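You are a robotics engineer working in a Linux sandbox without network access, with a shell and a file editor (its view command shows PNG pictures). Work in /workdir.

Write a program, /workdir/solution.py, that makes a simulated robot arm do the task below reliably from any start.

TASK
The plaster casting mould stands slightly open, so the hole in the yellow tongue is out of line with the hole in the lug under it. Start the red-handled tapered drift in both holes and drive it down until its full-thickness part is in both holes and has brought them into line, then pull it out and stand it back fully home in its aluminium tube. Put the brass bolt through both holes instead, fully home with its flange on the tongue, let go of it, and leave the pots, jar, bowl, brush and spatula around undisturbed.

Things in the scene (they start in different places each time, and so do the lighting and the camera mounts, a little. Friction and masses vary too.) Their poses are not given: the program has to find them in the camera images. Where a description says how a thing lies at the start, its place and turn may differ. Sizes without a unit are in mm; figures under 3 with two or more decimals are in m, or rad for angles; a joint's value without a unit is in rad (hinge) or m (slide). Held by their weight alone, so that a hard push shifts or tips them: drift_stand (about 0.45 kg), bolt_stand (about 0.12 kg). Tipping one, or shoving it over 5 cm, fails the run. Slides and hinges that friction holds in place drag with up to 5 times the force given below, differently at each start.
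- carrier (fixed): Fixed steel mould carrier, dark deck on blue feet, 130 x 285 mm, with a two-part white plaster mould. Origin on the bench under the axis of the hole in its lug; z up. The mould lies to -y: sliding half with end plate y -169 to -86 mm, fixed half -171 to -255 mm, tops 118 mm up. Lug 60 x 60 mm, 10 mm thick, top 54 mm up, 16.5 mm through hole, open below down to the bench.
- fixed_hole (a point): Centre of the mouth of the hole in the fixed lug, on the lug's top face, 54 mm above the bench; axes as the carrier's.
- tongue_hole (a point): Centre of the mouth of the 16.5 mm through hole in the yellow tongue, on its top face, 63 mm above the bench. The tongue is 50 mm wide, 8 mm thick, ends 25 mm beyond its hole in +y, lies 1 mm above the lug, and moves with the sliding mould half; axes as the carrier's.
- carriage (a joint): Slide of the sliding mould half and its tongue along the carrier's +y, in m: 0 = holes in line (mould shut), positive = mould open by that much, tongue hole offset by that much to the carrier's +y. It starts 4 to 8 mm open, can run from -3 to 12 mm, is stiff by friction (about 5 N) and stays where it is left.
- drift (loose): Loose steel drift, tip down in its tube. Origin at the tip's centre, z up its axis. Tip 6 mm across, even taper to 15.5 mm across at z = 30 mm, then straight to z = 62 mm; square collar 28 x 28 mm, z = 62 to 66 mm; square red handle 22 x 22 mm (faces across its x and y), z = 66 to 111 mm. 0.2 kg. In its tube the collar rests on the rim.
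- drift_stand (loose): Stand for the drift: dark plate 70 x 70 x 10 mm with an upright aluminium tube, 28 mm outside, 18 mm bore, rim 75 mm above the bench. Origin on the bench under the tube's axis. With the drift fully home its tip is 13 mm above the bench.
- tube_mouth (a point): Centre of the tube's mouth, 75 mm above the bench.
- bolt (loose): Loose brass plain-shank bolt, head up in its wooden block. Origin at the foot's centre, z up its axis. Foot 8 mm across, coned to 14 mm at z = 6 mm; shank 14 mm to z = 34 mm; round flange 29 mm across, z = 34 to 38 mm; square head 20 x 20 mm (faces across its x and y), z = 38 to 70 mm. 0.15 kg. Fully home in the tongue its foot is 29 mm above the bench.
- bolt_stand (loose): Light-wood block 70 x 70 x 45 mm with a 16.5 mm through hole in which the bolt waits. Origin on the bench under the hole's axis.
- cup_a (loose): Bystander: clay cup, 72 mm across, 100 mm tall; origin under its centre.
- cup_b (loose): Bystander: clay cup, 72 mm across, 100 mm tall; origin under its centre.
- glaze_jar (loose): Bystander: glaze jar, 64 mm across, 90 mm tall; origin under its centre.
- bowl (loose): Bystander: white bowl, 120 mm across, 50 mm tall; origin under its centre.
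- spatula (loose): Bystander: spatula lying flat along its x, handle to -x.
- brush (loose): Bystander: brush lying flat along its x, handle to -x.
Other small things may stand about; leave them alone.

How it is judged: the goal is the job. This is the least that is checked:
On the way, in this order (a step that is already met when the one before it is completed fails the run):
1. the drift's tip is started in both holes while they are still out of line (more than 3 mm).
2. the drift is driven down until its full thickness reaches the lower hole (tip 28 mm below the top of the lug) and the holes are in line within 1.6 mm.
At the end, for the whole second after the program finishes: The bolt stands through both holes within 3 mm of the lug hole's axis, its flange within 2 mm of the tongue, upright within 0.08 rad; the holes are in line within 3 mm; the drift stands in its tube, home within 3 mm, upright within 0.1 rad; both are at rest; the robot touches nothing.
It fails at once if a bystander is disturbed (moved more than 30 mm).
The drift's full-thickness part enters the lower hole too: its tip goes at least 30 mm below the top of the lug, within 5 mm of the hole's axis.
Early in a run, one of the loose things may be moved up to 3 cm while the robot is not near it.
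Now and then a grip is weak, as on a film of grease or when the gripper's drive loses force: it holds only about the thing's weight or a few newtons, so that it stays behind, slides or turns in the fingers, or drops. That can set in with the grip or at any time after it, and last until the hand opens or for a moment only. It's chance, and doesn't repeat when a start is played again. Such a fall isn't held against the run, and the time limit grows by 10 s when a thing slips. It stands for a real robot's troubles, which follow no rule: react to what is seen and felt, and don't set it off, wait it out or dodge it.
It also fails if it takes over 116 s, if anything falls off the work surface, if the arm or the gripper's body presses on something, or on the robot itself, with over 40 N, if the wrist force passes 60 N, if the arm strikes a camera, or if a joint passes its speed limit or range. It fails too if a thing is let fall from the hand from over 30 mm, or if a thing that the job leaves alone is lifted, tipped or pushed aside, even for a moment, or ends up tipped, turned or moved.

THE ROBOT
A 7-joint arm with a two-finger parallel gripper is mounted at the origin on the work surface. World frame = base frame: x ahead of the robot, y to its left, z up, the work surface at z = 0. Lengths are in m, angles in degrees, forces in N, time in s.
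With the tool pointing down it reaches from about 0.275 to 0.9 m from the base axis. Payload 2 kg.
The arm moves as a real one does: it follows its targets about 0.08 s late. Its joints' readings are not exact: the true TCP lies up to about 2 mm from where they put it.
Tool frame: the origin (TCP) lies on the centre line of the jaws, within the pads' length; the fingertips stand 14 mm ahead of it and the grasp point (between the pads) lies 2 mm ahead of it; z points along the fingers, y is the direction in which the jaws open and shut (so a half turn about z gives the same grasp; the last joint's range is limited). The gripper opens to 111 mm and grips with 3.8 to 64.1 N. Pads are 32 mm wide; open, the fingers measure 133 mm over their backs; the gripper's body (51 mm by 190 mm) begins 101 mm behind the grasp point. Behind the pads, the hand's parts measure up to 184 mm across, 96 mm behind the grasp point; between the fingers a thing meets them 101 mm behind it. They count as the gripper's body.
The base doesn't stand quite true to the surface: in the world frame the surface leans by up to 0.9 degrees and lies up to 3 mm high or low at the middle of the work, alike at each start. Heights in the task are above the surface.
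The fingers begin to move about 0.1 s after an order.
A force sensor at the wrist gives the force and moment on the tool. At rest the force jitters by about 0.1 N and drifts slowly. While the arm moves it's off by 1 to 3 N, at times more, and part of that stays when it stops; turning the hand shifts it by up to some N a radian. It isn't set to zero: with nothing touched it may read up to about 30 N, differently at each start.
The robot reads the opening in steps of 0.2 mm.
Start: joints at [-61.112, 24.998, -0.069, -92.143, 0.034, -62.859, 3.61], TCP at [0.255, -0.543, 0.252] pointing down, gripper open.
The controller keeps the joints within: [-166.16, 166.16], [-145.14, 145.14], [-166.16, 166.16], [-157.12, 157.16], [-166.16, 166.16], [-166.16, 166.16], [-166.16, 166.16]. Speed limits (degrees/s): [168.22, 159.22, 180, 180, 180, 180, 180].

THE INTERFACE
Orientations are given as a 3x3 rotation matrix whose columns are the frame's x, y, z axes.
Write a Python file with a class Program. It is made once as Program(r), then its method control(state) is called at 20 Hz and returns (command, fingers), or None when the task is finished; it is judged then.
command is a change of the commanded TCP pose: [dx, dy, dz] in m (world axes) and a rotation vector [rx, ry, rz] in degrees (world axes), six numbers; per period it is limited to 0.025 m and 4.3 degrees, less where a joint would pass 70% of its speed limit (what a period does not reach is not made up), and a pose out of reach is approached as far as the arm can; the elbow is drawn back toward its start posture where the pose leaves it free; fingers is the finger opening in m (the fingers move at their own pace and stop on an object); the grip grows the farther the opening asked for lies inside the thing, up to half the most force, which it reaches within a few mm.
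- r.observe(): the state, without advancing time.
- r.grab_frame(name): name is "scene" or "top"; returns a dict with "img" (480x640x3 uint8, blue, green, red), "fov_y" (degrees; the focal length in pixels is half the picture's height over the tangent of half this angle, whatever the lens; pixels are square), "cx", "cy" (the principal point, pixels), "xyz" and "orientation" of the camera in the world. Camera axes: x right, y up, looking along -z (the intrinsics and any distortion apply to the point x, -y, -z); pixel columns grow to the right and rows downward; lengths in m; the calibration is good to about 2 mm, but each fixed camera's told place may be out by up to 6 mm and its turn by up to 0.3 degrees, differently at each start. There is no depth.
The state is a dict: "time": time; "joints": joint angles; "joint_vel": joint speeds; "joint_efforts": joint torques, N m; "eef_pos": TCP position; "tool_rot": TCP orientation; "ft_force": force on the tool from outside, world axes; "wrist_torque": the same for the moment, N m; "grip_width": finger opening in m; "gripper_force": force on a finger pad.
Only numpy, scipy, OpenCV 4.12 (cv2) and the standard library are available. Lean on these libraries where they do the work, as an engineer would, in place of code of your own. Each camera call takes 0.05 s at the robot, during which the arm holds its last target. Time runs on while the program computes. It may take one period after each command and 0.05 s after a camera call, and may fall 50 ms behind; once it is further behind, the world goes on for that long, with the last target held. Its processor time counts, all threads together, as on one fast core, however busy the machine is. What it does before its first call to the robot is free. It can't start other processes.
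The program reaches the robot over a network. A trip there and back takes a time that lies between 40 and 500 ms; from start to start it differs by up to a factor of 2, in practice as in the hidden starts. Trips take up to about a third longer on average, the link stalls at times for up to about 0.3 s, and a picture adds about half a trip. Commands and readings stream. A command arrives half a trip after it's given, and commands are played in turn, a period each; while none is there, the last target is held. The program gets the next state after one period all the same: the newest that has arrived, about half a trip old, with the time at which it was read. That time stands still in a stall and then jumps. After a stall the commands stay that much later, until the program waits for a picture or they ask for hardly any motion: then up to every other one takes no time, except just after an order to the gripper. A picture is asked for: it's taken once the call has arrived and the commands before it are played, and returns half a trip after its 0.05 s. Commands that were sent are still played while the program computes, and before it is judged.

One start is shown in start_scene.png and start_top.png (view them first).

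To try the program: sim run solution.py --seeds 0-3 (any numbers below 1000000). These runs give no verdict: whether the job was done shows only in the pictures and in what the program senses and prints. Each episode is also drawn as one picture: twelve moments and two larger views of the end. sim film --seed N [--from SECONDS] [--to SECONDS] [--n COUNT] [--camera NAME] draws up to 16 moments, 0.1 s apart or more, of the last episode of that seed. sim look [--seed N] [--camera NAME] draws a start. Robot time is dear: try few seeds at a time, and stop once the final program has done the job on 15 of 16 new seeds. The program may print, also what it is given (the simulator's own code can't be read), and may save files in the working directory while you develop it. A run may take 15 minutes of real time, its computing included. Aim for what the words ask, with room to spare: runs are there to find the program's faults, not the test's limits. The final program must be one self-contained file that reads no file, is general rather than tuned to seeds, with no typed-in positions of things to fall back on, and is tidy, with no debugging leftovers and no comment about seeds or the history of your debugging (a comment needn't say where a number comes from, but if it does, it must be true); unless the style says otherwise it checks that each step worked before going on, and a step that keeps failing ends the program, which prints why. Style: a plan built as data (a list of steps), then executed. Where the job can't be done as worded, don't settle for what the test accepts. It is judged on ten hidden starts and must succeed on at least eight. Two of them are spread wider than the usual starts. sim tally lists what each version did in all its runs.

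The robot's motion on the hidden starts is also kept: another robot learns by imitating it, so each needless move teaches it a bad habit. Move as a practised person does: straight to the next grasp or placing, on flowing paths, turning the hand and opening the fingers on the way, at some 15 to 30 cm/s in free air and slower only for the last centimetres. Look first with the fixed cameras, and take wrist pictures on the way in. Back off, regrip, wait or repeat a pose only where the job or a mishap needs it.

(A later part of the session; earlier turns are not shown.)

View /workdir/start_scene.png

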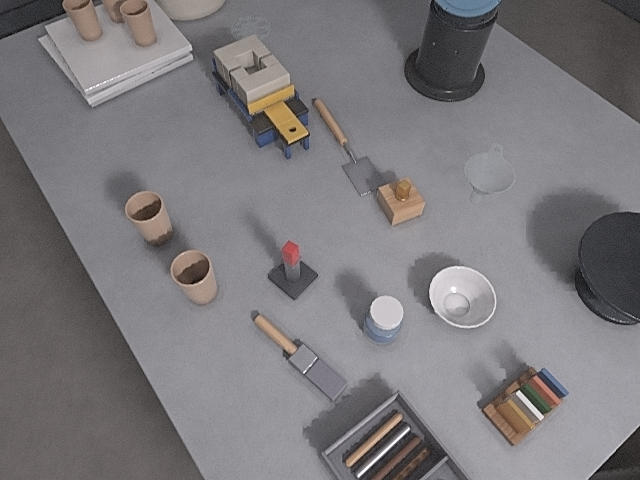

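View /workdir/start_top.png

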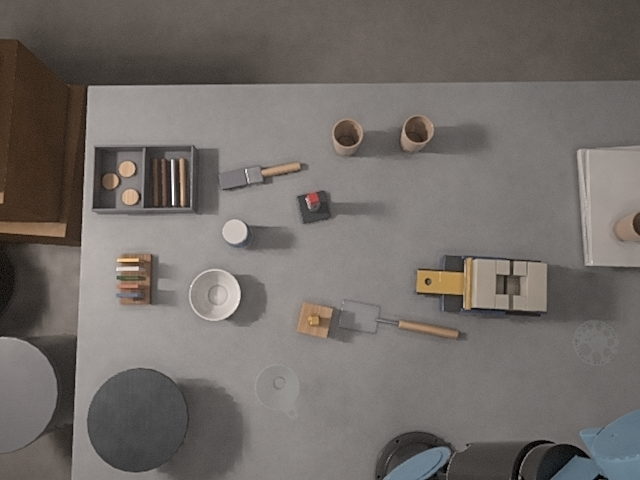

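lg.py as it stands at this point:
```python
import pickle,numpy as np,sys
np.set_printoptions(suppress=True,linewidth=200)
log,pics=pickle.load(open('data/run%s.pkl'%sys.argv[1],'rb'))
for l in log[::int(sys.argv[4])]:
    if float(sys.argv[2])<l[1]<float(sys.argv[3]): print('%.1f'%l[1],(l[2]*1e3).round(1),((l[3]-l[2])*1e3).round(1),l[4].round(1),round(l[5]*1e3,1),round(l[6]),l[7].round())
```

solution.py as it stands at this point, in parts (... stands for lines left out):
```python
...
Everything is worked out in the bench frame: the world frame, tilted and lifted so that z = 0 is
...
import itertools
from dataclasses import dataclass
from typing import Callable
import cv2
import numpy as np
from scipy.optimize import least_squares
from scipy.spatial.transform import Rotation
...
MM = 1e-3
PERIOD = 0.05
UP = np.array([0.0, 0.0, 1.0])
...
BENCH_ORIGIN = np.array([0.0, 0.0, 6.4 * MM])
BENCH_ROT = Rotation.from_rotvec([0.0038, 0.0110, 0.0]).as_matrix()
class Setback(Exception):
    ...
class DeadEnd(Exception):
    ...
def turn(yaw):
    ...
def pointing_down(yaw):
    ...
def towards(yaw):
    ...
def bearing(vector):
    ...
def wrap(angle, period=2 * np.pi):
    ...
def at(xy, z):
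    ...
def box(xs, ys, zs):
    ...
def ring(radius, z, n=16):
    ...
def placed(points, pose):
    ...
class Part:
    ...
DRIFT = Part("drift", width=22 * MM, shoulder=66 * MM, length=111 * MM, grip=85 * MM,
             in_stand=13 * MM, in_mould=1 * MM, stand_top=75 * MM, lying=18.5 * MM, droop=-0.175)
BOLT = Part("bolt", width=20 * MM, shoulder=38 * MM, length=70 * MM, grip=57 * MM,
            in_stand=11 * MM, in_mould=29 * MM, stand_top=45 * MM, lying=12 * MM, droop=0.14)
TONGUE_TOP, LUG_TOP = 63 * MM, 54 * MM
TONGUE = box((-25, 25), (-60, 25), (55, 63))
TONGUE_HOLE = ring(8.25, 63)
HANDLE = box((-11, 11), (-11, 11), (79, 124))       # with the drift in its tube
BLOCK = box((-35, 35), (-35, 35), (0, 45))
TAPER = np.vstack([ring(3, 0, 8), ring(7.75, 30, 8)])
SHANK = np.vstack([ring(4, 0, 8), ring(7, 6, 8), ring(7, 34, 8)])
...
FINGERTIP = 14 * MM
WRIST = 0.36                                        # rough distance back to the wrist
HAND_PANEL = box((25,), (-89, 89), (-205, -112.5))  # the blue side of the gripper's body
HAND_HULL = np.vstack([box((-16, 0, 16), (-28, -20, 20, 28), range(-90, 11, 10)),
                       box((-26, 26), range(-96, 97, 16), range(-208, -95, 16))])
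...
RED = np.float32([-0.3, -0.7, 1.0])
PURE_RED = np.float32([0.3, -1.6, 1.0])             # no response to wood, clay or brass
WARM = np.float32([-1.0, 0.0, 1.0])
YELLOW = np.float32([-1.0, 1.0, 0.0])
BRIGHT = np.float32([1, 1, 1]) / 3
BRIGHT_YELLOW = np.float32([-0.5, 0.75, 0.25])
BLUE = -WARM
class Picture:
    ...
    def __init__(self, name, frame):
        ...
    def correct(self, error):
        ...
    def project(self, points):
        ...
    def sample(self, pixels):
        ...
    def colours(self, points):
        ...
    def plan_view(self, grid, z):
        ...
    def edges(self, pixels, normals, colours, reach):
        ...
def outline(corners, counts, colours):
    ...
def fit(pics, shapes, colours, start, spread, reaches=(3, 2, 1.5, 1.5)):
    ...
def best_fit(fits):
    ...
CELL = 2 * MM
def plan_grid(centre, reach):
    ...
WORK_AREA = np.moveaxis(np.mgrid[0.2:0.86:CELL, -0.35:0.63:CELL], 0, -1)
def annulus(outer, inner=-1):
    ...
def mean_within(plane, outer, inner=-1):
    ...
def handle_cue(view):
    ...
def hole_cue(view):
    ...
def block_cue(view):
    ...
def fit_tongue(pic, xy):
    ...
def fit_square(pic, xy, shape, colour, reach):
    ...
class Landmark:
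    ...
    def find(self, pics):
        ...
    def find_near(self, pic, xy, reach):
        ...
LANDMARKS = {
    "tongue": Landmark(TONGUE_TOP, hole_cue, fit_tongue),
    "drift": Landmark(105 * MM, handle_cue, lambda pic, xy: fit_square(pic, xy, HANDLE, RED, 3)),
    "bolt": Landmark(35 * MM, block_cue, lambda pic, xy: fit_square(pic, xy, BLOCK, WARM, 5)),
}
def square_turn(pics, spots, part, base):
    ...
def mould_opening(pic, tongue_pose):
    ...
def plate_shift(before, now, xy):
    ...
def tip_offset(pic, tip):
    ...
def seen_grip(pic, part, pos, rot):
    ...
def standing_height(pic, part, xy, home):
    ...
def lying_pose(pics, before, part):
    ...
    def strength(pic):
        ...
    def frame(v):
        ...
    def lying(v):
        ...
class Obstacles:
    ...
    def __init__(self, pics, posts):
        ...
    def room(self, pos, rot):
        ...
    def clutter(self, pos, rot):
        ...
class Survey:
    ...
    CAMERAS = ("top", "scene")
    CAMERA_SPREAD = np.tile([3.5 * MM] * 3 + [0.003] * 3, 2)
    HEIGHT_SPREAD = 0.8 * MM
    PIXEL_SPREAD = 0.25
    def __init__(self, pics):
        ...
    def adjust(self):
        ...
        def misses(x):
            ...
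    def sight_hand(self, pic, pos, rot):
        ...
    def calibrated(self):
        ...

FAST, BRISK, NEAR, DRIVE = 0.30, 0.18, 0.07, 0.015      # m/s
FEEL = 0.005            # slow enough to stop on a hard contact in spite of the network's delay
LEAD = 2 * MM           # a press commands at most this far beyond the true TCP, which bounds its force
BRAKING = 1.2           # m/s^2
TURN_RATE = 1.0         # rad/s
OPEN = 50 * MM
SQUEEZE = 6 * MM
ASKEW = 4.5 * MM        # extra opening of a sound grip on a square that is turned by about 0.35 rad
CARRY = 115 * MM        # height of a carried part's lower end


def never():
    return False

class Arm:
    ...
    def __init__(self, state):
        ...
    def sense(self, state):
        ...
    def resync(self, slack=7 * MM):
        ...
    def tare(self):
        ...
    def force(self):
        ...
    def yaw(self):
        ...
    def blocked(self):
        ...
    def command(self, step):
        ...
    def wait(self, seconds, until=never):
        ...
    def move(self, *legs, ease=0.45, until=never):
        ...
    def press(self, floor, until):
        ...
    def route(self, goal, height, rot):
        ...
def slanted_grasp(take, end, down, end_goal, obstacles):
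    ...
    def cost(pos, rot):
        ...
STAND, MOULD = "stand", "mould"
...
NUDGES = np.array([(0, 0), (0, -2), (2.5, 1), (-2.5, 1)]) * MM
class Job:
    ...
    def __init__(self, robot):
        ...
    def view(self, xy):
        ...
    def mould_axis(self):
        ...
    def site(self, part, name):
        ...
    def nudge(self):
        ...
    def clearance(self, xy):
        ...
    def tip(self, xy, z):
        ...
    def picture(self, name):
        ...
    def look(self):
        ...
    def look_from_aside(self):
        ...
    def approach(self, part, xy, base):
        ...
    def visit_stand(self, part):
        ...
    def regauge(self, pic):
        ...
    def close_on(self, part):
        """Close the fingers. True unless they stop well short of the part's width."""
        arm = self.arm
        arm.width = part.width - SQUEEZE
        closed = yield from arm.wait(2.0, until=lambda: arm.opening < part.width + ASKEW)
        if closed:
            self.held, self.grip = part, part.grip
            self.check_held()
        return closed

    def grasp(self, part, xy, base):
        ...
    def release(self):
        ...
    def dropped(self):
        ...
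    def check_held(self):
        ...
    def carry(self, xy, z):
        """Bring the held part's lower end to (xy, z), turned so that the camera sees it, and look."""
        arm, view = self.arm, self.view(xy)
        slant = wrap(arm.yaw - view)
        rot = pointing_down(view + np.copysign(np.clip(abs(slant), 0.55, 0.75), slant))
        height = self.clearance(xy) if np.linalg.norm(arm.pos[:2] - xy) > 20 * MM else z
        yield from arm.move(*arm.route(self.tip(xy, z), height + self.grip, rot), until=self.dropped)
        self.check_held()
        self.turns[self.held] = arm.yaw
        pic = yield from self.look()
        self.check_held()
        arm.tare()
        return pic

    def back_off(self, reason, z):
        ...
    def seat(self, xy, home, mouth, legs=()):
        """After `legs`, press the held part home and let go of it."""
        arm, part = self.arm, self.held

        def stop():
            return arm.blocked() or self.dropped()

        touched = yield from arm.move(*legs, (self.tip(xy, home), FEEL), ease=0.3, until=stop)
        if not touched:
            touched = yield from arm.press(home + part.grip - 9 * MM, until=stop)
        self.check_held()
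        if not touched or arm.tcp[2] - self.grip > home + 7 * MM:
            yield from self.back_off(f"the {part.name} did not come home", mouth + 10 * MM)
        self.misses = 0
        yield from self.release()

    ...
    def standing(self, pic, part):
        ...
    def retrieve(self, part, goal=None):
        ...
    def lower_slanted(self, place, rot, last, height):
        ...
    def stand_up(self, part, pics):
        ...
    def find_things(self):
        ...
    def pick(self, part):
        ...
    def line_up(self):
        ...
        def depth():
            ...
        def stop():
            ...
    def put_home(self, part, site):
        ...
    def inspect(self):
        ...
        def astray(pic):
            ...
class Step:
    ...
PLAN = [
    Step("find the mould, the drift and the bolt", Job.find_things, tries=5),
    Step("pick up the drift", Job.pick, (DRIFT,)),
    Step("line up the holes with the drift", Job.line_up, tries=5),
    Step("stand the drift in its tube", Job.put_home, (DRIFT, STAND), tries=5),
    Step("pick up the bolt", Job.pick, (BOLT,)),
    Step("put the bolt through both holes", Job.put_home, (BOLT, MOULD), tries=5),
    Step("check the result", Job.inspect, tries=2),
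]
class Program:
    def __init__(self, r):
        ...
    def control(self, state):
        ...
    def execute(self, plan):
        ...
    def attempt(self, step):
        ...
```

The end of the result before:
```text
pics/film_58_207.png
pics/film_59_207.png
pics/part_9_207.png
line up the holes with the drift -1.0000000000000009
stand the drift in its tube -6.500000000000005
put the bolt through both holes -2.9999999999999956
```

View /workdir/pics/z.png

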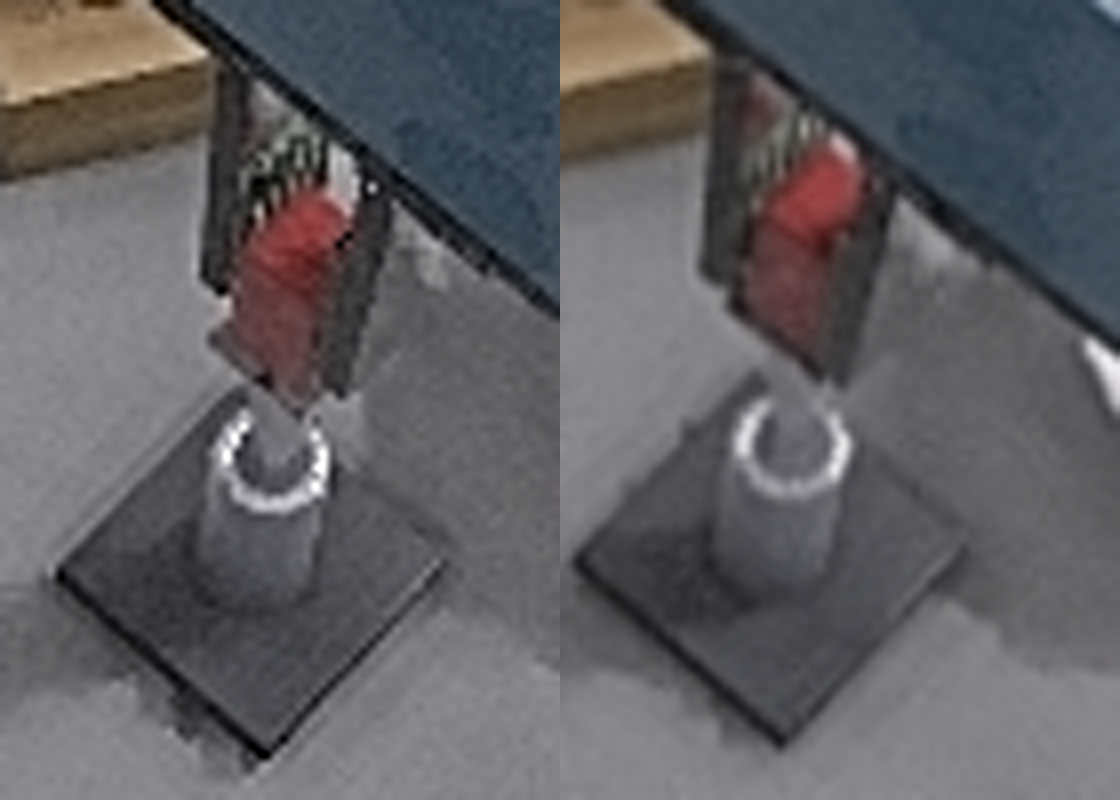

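```bash
cd /workdir && cp solution.py v21.py && python3 - <<'E'
s=open('solution.py').read()
def rep(a,b):
    global s
    assert s.count(a)==1,a
    s=s.replace(a,b)
rep('''        """After `legs`, press the held part home and let go of it."""
''','''        """After `legs`, press the held part home and let go of it.

        A part that has slid down unseen comes home early; a light grip then lets it slide back.
        """
''')
rep('''        touched = yield from arm.move(*legs, (self.tip(xy, home), FEEL)''','''        firm, arm.width = arm.width, arm.opening - LIGHT_SQUEEZE
        touched = yield from arm.move(*legs, (self.tip(xy, home), FEEL)''')
rep('''        self.check_held()
        if not touched or arm.tcp[2] - self.grip > home + 7 * MM:
''','''        if not touched or arm.tcp[2] - self.grip > home + 16 * MM:
            arm.width = firm
''')
rep("SQUEEZE = 6 * MM\n","SQUEEZE, LIGHT_SQUEEZE = 6 * MM, 1 * MM\n")
open('solution.py','w').write(s)
E
sed -n '/def seat/,/release()/p' solution.py
cat solution.py hook.py > dev.py; cat >> dev.py <<'E'
_g = Job.grasp
Job.grasp = lambda self, part, xy, base: _g(self, part, xy, base + 0.011)
Job.regauge = lambda self, pic: False
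INJ=[]
E
sim run dev.py --seeds 207; python3 lg.py 022 19.5 40 3 | cut -c1-75
```

```text
    def seat(self, xy, home, mouth, legs=()):
        """After `legs`, press the held part home and let go of it.

        A part that has slid down unseen comes home early; a light grip then lets it slide back.
        """
        arm, part = self.arm, self.held

        def stop():
            return arm.blocked() or self.dropped()

        firm, arm.width = arm.width, arm.opening - LIGHT_SQUEEZE
        touched = yield from arm.move(*legs, (self.tip(xy, home), FEEL), ease=0.3, until=stop)
        if not touched:
            touched = yield from arm.press(home + part.grip - 9 * MM, until=stop)
        if not touched or arm.tcp[2] - self.grip > home + 16 * MM:
            arm.width = firm
            yield from self.back_off(f"the {part.name} did not come home", mouth + 10 * MM)
        self.misses = 0
        yield from self.release()
seed 207: ran (39.92 s, 0.28 s of it while the program computed)
  peaks (forces smoothed over 0.04 s; joint_speed as a share of its limit): {'wrist_N': 57.37, 'joint_speed': 0.47}
  printed:
    8.6 s, line up the holes with the drift: the drift slipped out of the fingers
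    done after 38.4 s
    data/run022.pkl
seed 207 drawn, picture: /workdir/pics/film_60_207.png
1 run
19.6 [458.5  68.5 126.6] [ -1.1  -0.8 -10.5] [4.8 2.6 5.6] 21.9 32 [  17.  
19.7 [458.5  68.3 125. ] [ -1.2  -0.8 -11.1] [4.8 3.1 5.6] 21.9 32 [  17.  
19.9 [458.6  67.9 122.5] [ -1.2  -0.6 -10.9] [5.  2.6 5.7] 21.9 32 [  17.  
20.1 [458.6  67.5 120. ] [ -1.2  -0.5 -10.6] [5.2 2.4 3.8] 21.9 32 [  17.  
20.2 [458.6  67.3 118.2] [ -1.2  -0.4 -11.1] [5.1 3.1 3.8] 21.9 32 [  17.  
20.3 [458.7  67.2 116. ] [ -1.2  -0.2 -11.2] [5.1 4.8 3.5] 21.9 32 [  17.  
20.4 [458.7  67.1 114.3] [ -1.3  -0.2 -11.8] [4.8 5.4 3.2] 21.9 32 [  17.  
20.6 [458.7  67.1 112. ] [ -1.3  -0.1 -11.8] [5.  6.  3.2] 21.9 32 [  17.  
20.8 [458.7  67.  109.3] [ -1.3  -0.  -10.2] [4.8 6.2 3. ] 21.9 32 [  17.  
21.0 [458.7  67.1 106.6] [-1.3 -0.1 -7.6] [5.2 6.9 3.2] 21.9 32 [  17.   25
21.1 [458.7  67.1 104.3] [-1.3 -0.1 -5.3] [4.7 6.4 2.8] 21.9 32 [  17.   25
21.3 [458.8  67.1 101.6] [-0.7 -0.  -2.6] [5.2 6.4 3.5] 21.9 32 [  17.   26
21.4 [458.8  67.1 100. ] [-0.  0. -0.] [5.4 6.5 3.1] 21.9 32 [  17.   26.  
21.6 [458.8  67.1  99.5] [-0.  -0.  11.7] [5.3 6.3 3.3] 21.9 32 [  17.   26
21.7 [458.8  67.1  99.5] [-0.  -0.  36.2] [5.4 6.  3.3] 21.9 32 [  17.   26
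21.9 [458.9  67.1  99.2] [-0.1  0.  64. ] [4.3 6.3 1.5] 21.9 32 [  17.   26
22.0 [458.8  67.1 100.3] [ 1.7  4.4 87.5] [ 7.1  3.6 -5.5] 21.9 32 [  17.  
22.2 [458.8  67.  114.6] [10.8 29.1 84.4] [ 7.1  4.8 -3.6] 21.9 32 [  17.  
22.3 [457.   66.3 142.6] [27.4 69.8 57.4] [ 2.5  1.  -0.3] 21.9 32 [  17.  
22.4 [455.2  65.3 162.9] [ 44.6 112.2  37.1] [ 0.3  0.  -0. ] 21.9 32 [  17
22.6 [459.1  72.4 191.7] [ 56.1 146.5   8.3] [-0.3 -1.9  1.1] 21.9 32 [  18
22.7 [468.7  95.  200.2] [ 61.9 165.3  -0.2] [ 0.8 -0.9  2.3] 21.9 32 [  20
22.8 [478.7 122.5 200.7] [ 67.3 179.2  -0.7] [0.4 0.5 0.3] 21.9 32 [  22.  
23.1 [503.1 190.3 198.6] [ 57.7 151.4   0.3] [-0.8  0.7 -1. ] 21.9 32 [  27
23.2 [517.1 226.8 198.7] [ 52.8 139.4 -10.9] [-0.5 -0.1  0.9] 21.9 32 [ 29.
23.3 [527.6 254.3 198.7] [ 44.1 116.4 -25.5] [ 0.2  0.6 -0.9] 21.9 32 [ 30.
23.5 [548.5 309.3 198.6] [ 23.2  61.5 -28.6] [1.8 1.8 0.1] 21.9 32 [ 33.  3
23.6 [557.7 335.2 196.6] [ 13.9  35.5 -26.6] [ 0.1 -0.7 -0.5] 21.9 32 [ 34.
24.5 [571.5 370.3 170.9] [ 0.1  0.4 -1.4] [ 0.  -0.1  0.1] 21.9 32 [ 35.  3
24.6 [571.7 370.4 171. ] [-0.1  0.3 -5.7] [-0.  -0.1 -0.1] 21.9 32 [ 35.  3
24.8 [571.7 370.5 171.1] [ -0.1   0.3 -11.4] [ 0.1 -0.1 -0.1] 21.9 32 [ 35.
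24.9 [571.8 370.9 170.9] [ -0.2  -0.1 -19.2] [ 0.3 -0.1  0. ] 21.9 32 [ 35.
25.1 [572.3 371.7 168.3] [ -0.7  -1.  -26.8] [-0.1  0.1  0.2] 21.9 32 [ 35.
25.1 [572.1 371.4 165.9] [ -0.5  -0.7 -34.7] [ 0.3  0.1 -0.4] 21.9 32 [ 35.
25.4 [571.7 370.8 155.5] [ -0.1  -0.  -34.6] [0.  0.1 0.1] 21.9 32 [ 35.  3
25.5 [571.8 370.7 148.2] [ -0.2  -0.  -37.6] [-0.   0.3  1.4] 21.9 32 [ 35.
25.6 [572.  370.9 144.7] [ -0.4  -0.2 -41.9] [0.  0.2 0.6] 21.9 32 [ 35.  3
25.8 [571.4 370.6 128.7] [  0.2   0.2 -27.6] [ 0.6  0.2 -0.5] 21.9 32 [ 35.
26.0 [571.5 370.6 118. ] [  0.1   0.1 -17.6] [ 0.5 -0.2  0.2] 21.9 32 [ 35.
26.1 [572.3 370.8 109.6] [-0.6 -0.1 -8.1] [-8.3  0.3 56.5] 21.9 32 [ 35.  4
26.2 [573.9 371.2 109.5] [-1.6 -0.4  0.1] [-9.  -3.4 55.1] 21.9 32 [ 35.  4
26.4 [575.2 371.7 109.5] [-2.9 -0.8  0.1] [-8.6 -2.7 52.6] 21.9 32 [ 35.  4
26.5 [575.4 371.7 109.4] [-3.1 -0.9  0.4] [-9.8 -3.  56.6] 21.9 32 [ 35.  4
26.7 [575.4 371.7 109.6] [-3.1 -0.9  7.2] [-0.  -1.6 14. ] 21.9 32 [ 35.  4
26.9 [573.6 371.1 109.7] [-1.8 -1.3 28.7] [-0.1  0.2  2.2] 23.0 0 [ 35.  41
27.0 [572.2 370.4 109.1] [ -6.5 -12.6  46.7] [ 0.  -0.3  2.4] 46.4 0 [ 35. 
27.2 [571.8 370.4 109.3] [-19.3 -38.7  49.7] [-0.1 -0.   2. ] 49.8 0 [ 35. 
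27.3 [570.6 369.7 118.9] [-32.9 -67.4  40.1] [-0.1 -0.9  0.5] 50.1 0 [ 35. 
27.5 [570.9 369.5 139.3] [-47.9 -96.6  19.7] [ 0.4 -0.5  1.9] 50.1 0 [ 34. 
27.5 [570.3 367.5 149. ] [ -62.1 -123.7    9.8] [-0.   2.2  2.7] 50.1 0 [ 3
27.8 [549.4 326.4 162.1] [ -52.6 -105.1   -6.7] [-0.6 -0.1  2.8] 50.1 0 [ 3
27.9 [538.7 304.2 162. ] [-45.3 -89.8 -11.2] [-0.9  0.3  1.4] 50.1 0 [ 29. 
28.1 [520.  266.6 161.9] [-26.7 -52.3 -11.9] [-0.4  0.2  2. ] 50.1 0 [  26.
28.2 [505.  236.4 161.5] [-11.8 -22.2 -11.5] [-1.5  0.3  2.1] 50.1 0 [  23.
29.1 [493.  214.8 150.4] [ 2.3  1.5 -5. ] [-1.4  0.2  2.3] 50.1 0 [  22.   
29.2 [493.2 214.5 150.4] [  9.9   9.8 -24.4] [-1.   0.4  2.1] 50.1 0 [  22.
29.3 [493.3 214.2 150.4] [ 13.9  14.2 -47.6] [-1.   0.3  2.1] 50.1 0 [  22.
29.4 [493.3 214.2 150.4] [ 14.   14.4 -63.6] [-1.   0.5  2.4] 50.1 0 [  22.
29.7 [500.2 219.6 139.6] [  7.1   8.9 -59.8] [-1.9 -0.2  4.5] 50.1 0 [  23.
29.8 [505.1 226.5 121.2] [  2.1   2.1 -42.2] [-0.3  0.2  1.1] 50.1 0 [  24.
30.0 [506.6 228.8  91.2] [  0.7  -0.3 -12.2] [-1.4 -0.5  1.1] 50.1 0 [  24.
30.1 [507.  227.9  81.8] [ 0.3  0.7 -2.8] [-1.1 -0.2  1.7] 50.1 0 [  25.   
30.2 [507.4 228.3  79.9] [-0.1  0.3 -0.9] [-0.9  0.2  1.9] 50.1 0 [  25.   
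30.4 [507.  228.2  80.1] [ 0.3  0.4 -1.1] [-1.   0.3  2. ] 36.2 0 [  25.   
30.5 [507.4 228.4  80.1] [-0.1  0.2  1.9] [-1.5 -0.3  6.6] 20.7 32 [  25.  
30.7 [507.7 228.5  80.1] [-0.4  0.1 18.5] [-2.4 -0.4  9. ] 20.7 32 [  25.  
30.8 [507.7 228.5  80.1] [-0.4  0.1 45.4] [-2.2 -0.2  8.8] 20.7 32 [  26.  
31.0 [507.6 228.6  80.2] [-0.8 -1.6 72.2] [-1.   0.3  0.4] 20.7 32 [  26.  
31.1 [505.8 228.   84.1] [ -4.4 -18.9  84.9] [-0.7  0.7 -0.7] 20.7 32 [  26
31.3 [507.1 228.5  94.7] [-17.5 -58.6  77.3] [-0.6  0.3  0.2] 20.7 32 [  26
31.4 [506.2 228.  115.3] [ -29.8 -102.2   56.7] [-1.4  0.1 -0.8] 20.7 32 [ 
31.6 [507.2 228.  151.1] [ -42.6 -141.5   18.2] [-0.   0.1  1.3] 20.7 32 [ 
31.7 [504.7 218.7 167.8] [ -45.5 -150.1  -13.4] [-0.4  2.3  1.9] 20.7 32 [ 
31.9 [490.5 174.8 173.8] [ -31.7 -107.7  -37.7] [-1.8  0.7  2.6] 20.7 32 [ 
32.0 [477.7 131.2 173.8] [-19.  -64.1 -43.6] [-1.7  0.3 -0.3] 20.7 32 [  17
32.2 [467.8  95.9 173. ] [ -9.1 -28.8 -43. ] [-0.9 -2.1  0.8] 20.7 32 [  13
33.2 [458.6  67.2 130.7] [ 0.1 -0.1 -0.8] [0. 0. 0.] 20.7 32 [  10.   19.  
33.3 [458.7  67.2 130.7] [ 0.1 -0.1 -3.2] [ 0.1 -0.  -0.2] 20.7 32 [  12.  
33.5 [458.8  66.9 130.8] [-0.1  0.1 -7.6] [ 0.2  0.1 -0. ] 20.7 32 [  12.  
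33.7 [458.9  67.  130.7] [-0.1  0.1 -9.4] [ 0.1  0.2 -0.1] 20.7 32 [  12.  
33.8 [459.3  66.8 129.4] [-0.5  0.3 -8.8] [ 0.1 -0.1  0.5] 20.7 32 [  12.  
34.0 [460.   67.  126.5] [-1.2  0.  -6.6] [ 0.4 -0.1  0.6] 20.7 32 [  12.  
34.1 [458.7  67.  121.6] [ 0.1  0.  -2.5] [ 0.4 -0.  -0.3] 20.7 32 [  12.  
34.3 [458.6  67.  121.2] [ 0.1  0.1 -2.8] [0.3 0.1 0. ] 20.7 32 [  13.   23
34.4 [458.5  66.9 121. ] [ 0.2  0.1 -3.4] [ 0.5 -0.   0. ] 20.7 32 [  13.  
34.6 [458.5  66.9 119.9] [ 0.3  0.1 -3.5] [ 0.8 -0.  -0.2] 20.7 32 [  13.  
34.7 [458.5  67.  119.1] [ 0.2  0.1 -4.7] [0.4 0.  0.1] 20.7 32 [  13.   23
34.9 [458.6  67.  118.3] [ 0.2  0.1 -6.2] [0.4 0.2 0. ] 20.7 32 [  13.   23
35.0 [458.6  66.9 117.6] [ 0.1  0.2 -7.7] [ 0.2 -0.1  0.4] 20.7 32 [  14.  
35.2 [458.9  66.9 116.4] [-0.2  0.1 -8.8] [ 0.1 -0.6  0.2] 20.7 32 [  14.  
35.3 [459.4  67.1 114.1] [-0.7 -0.  -9. ] [ 0.5 -0.4 -0.4] 20.7 32 [  14.  
35.5 [459.3  67.1 112.1] [ -0.6  -0.  -11.3] [ 0.9 -0.6 -0.1] 20.7 32 [  14
35.5 [459.1  67.  110.6] [ -0.3   0.1 -14.7] [ 0.4 -0.6  0. ] 20.7 32 [  14
35.8 [458.9  67.  107.5] [ -0.2   0.1 -16.3] [ 0.7 -0.7  0.1] 20.7 32 [  14
35.9 [458.9  67.  105. ] [ -0.2   0.1 -15.6] [ 0.5 -0.9  0.1] 20.7 32 [  14
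36.1 [458.9  67.   99. ] [ -0.1   0.1 -10.4] [ 0.8 -1.   0.4] 20.7 32 [  15
36.2 [459.2  66.8  95.1] [-0.3  0.   1.3] [-2.1 -0.2 22.4] 20.0 11 [  15.  
36.3 [459.2  66.9  92.3] [-0.2 -0.1  5.7] [-3.5  0.2 23.5] 20.0 12 [  15.  
36.5 [459.2  66.9  90.7] [-0.2 -0.2  7.3] [-3.2 -0.  23.3] 20.0 12 [  15.  
36.7 [459.2  66.9  90.4] [-0.2 -0.2 10.3] [-2.8  0.2 24. ] 20.0 12 [  15.  
36.8 [458.8  66.7  92.7] [ 0.2  0.1 23.3] [ 3.6 -1.3 -1.4] 20.0 12 [  15.  
37.0 [458.4  66.8  98.6] [ 0.6  0.  42.2] [ 0.  -0.2  1.9] 31.7 0 [  15.   
37.1 [458.4  66.7  98.7] [ 0.6  0.  65. ] [ 0.1 -0.2  1.3] 49.0 0 [  15.   
37.3 [457.9  66.5 100.4] [ 1.1  0.3 73.7] [0.3 0.  0.4] 50.1 0 [  15.   26.
37.4 [457.3  66.4 105.3] [ 1.7  0.3 69.7] [-0.1 -0.5  0.7] 50.1 0 [  15.   
37.5 [458.   66.8 127.5] [ 1.  -0.  47.5] [-0.5  0.8  2. ] 50.1 0 [  16.
```

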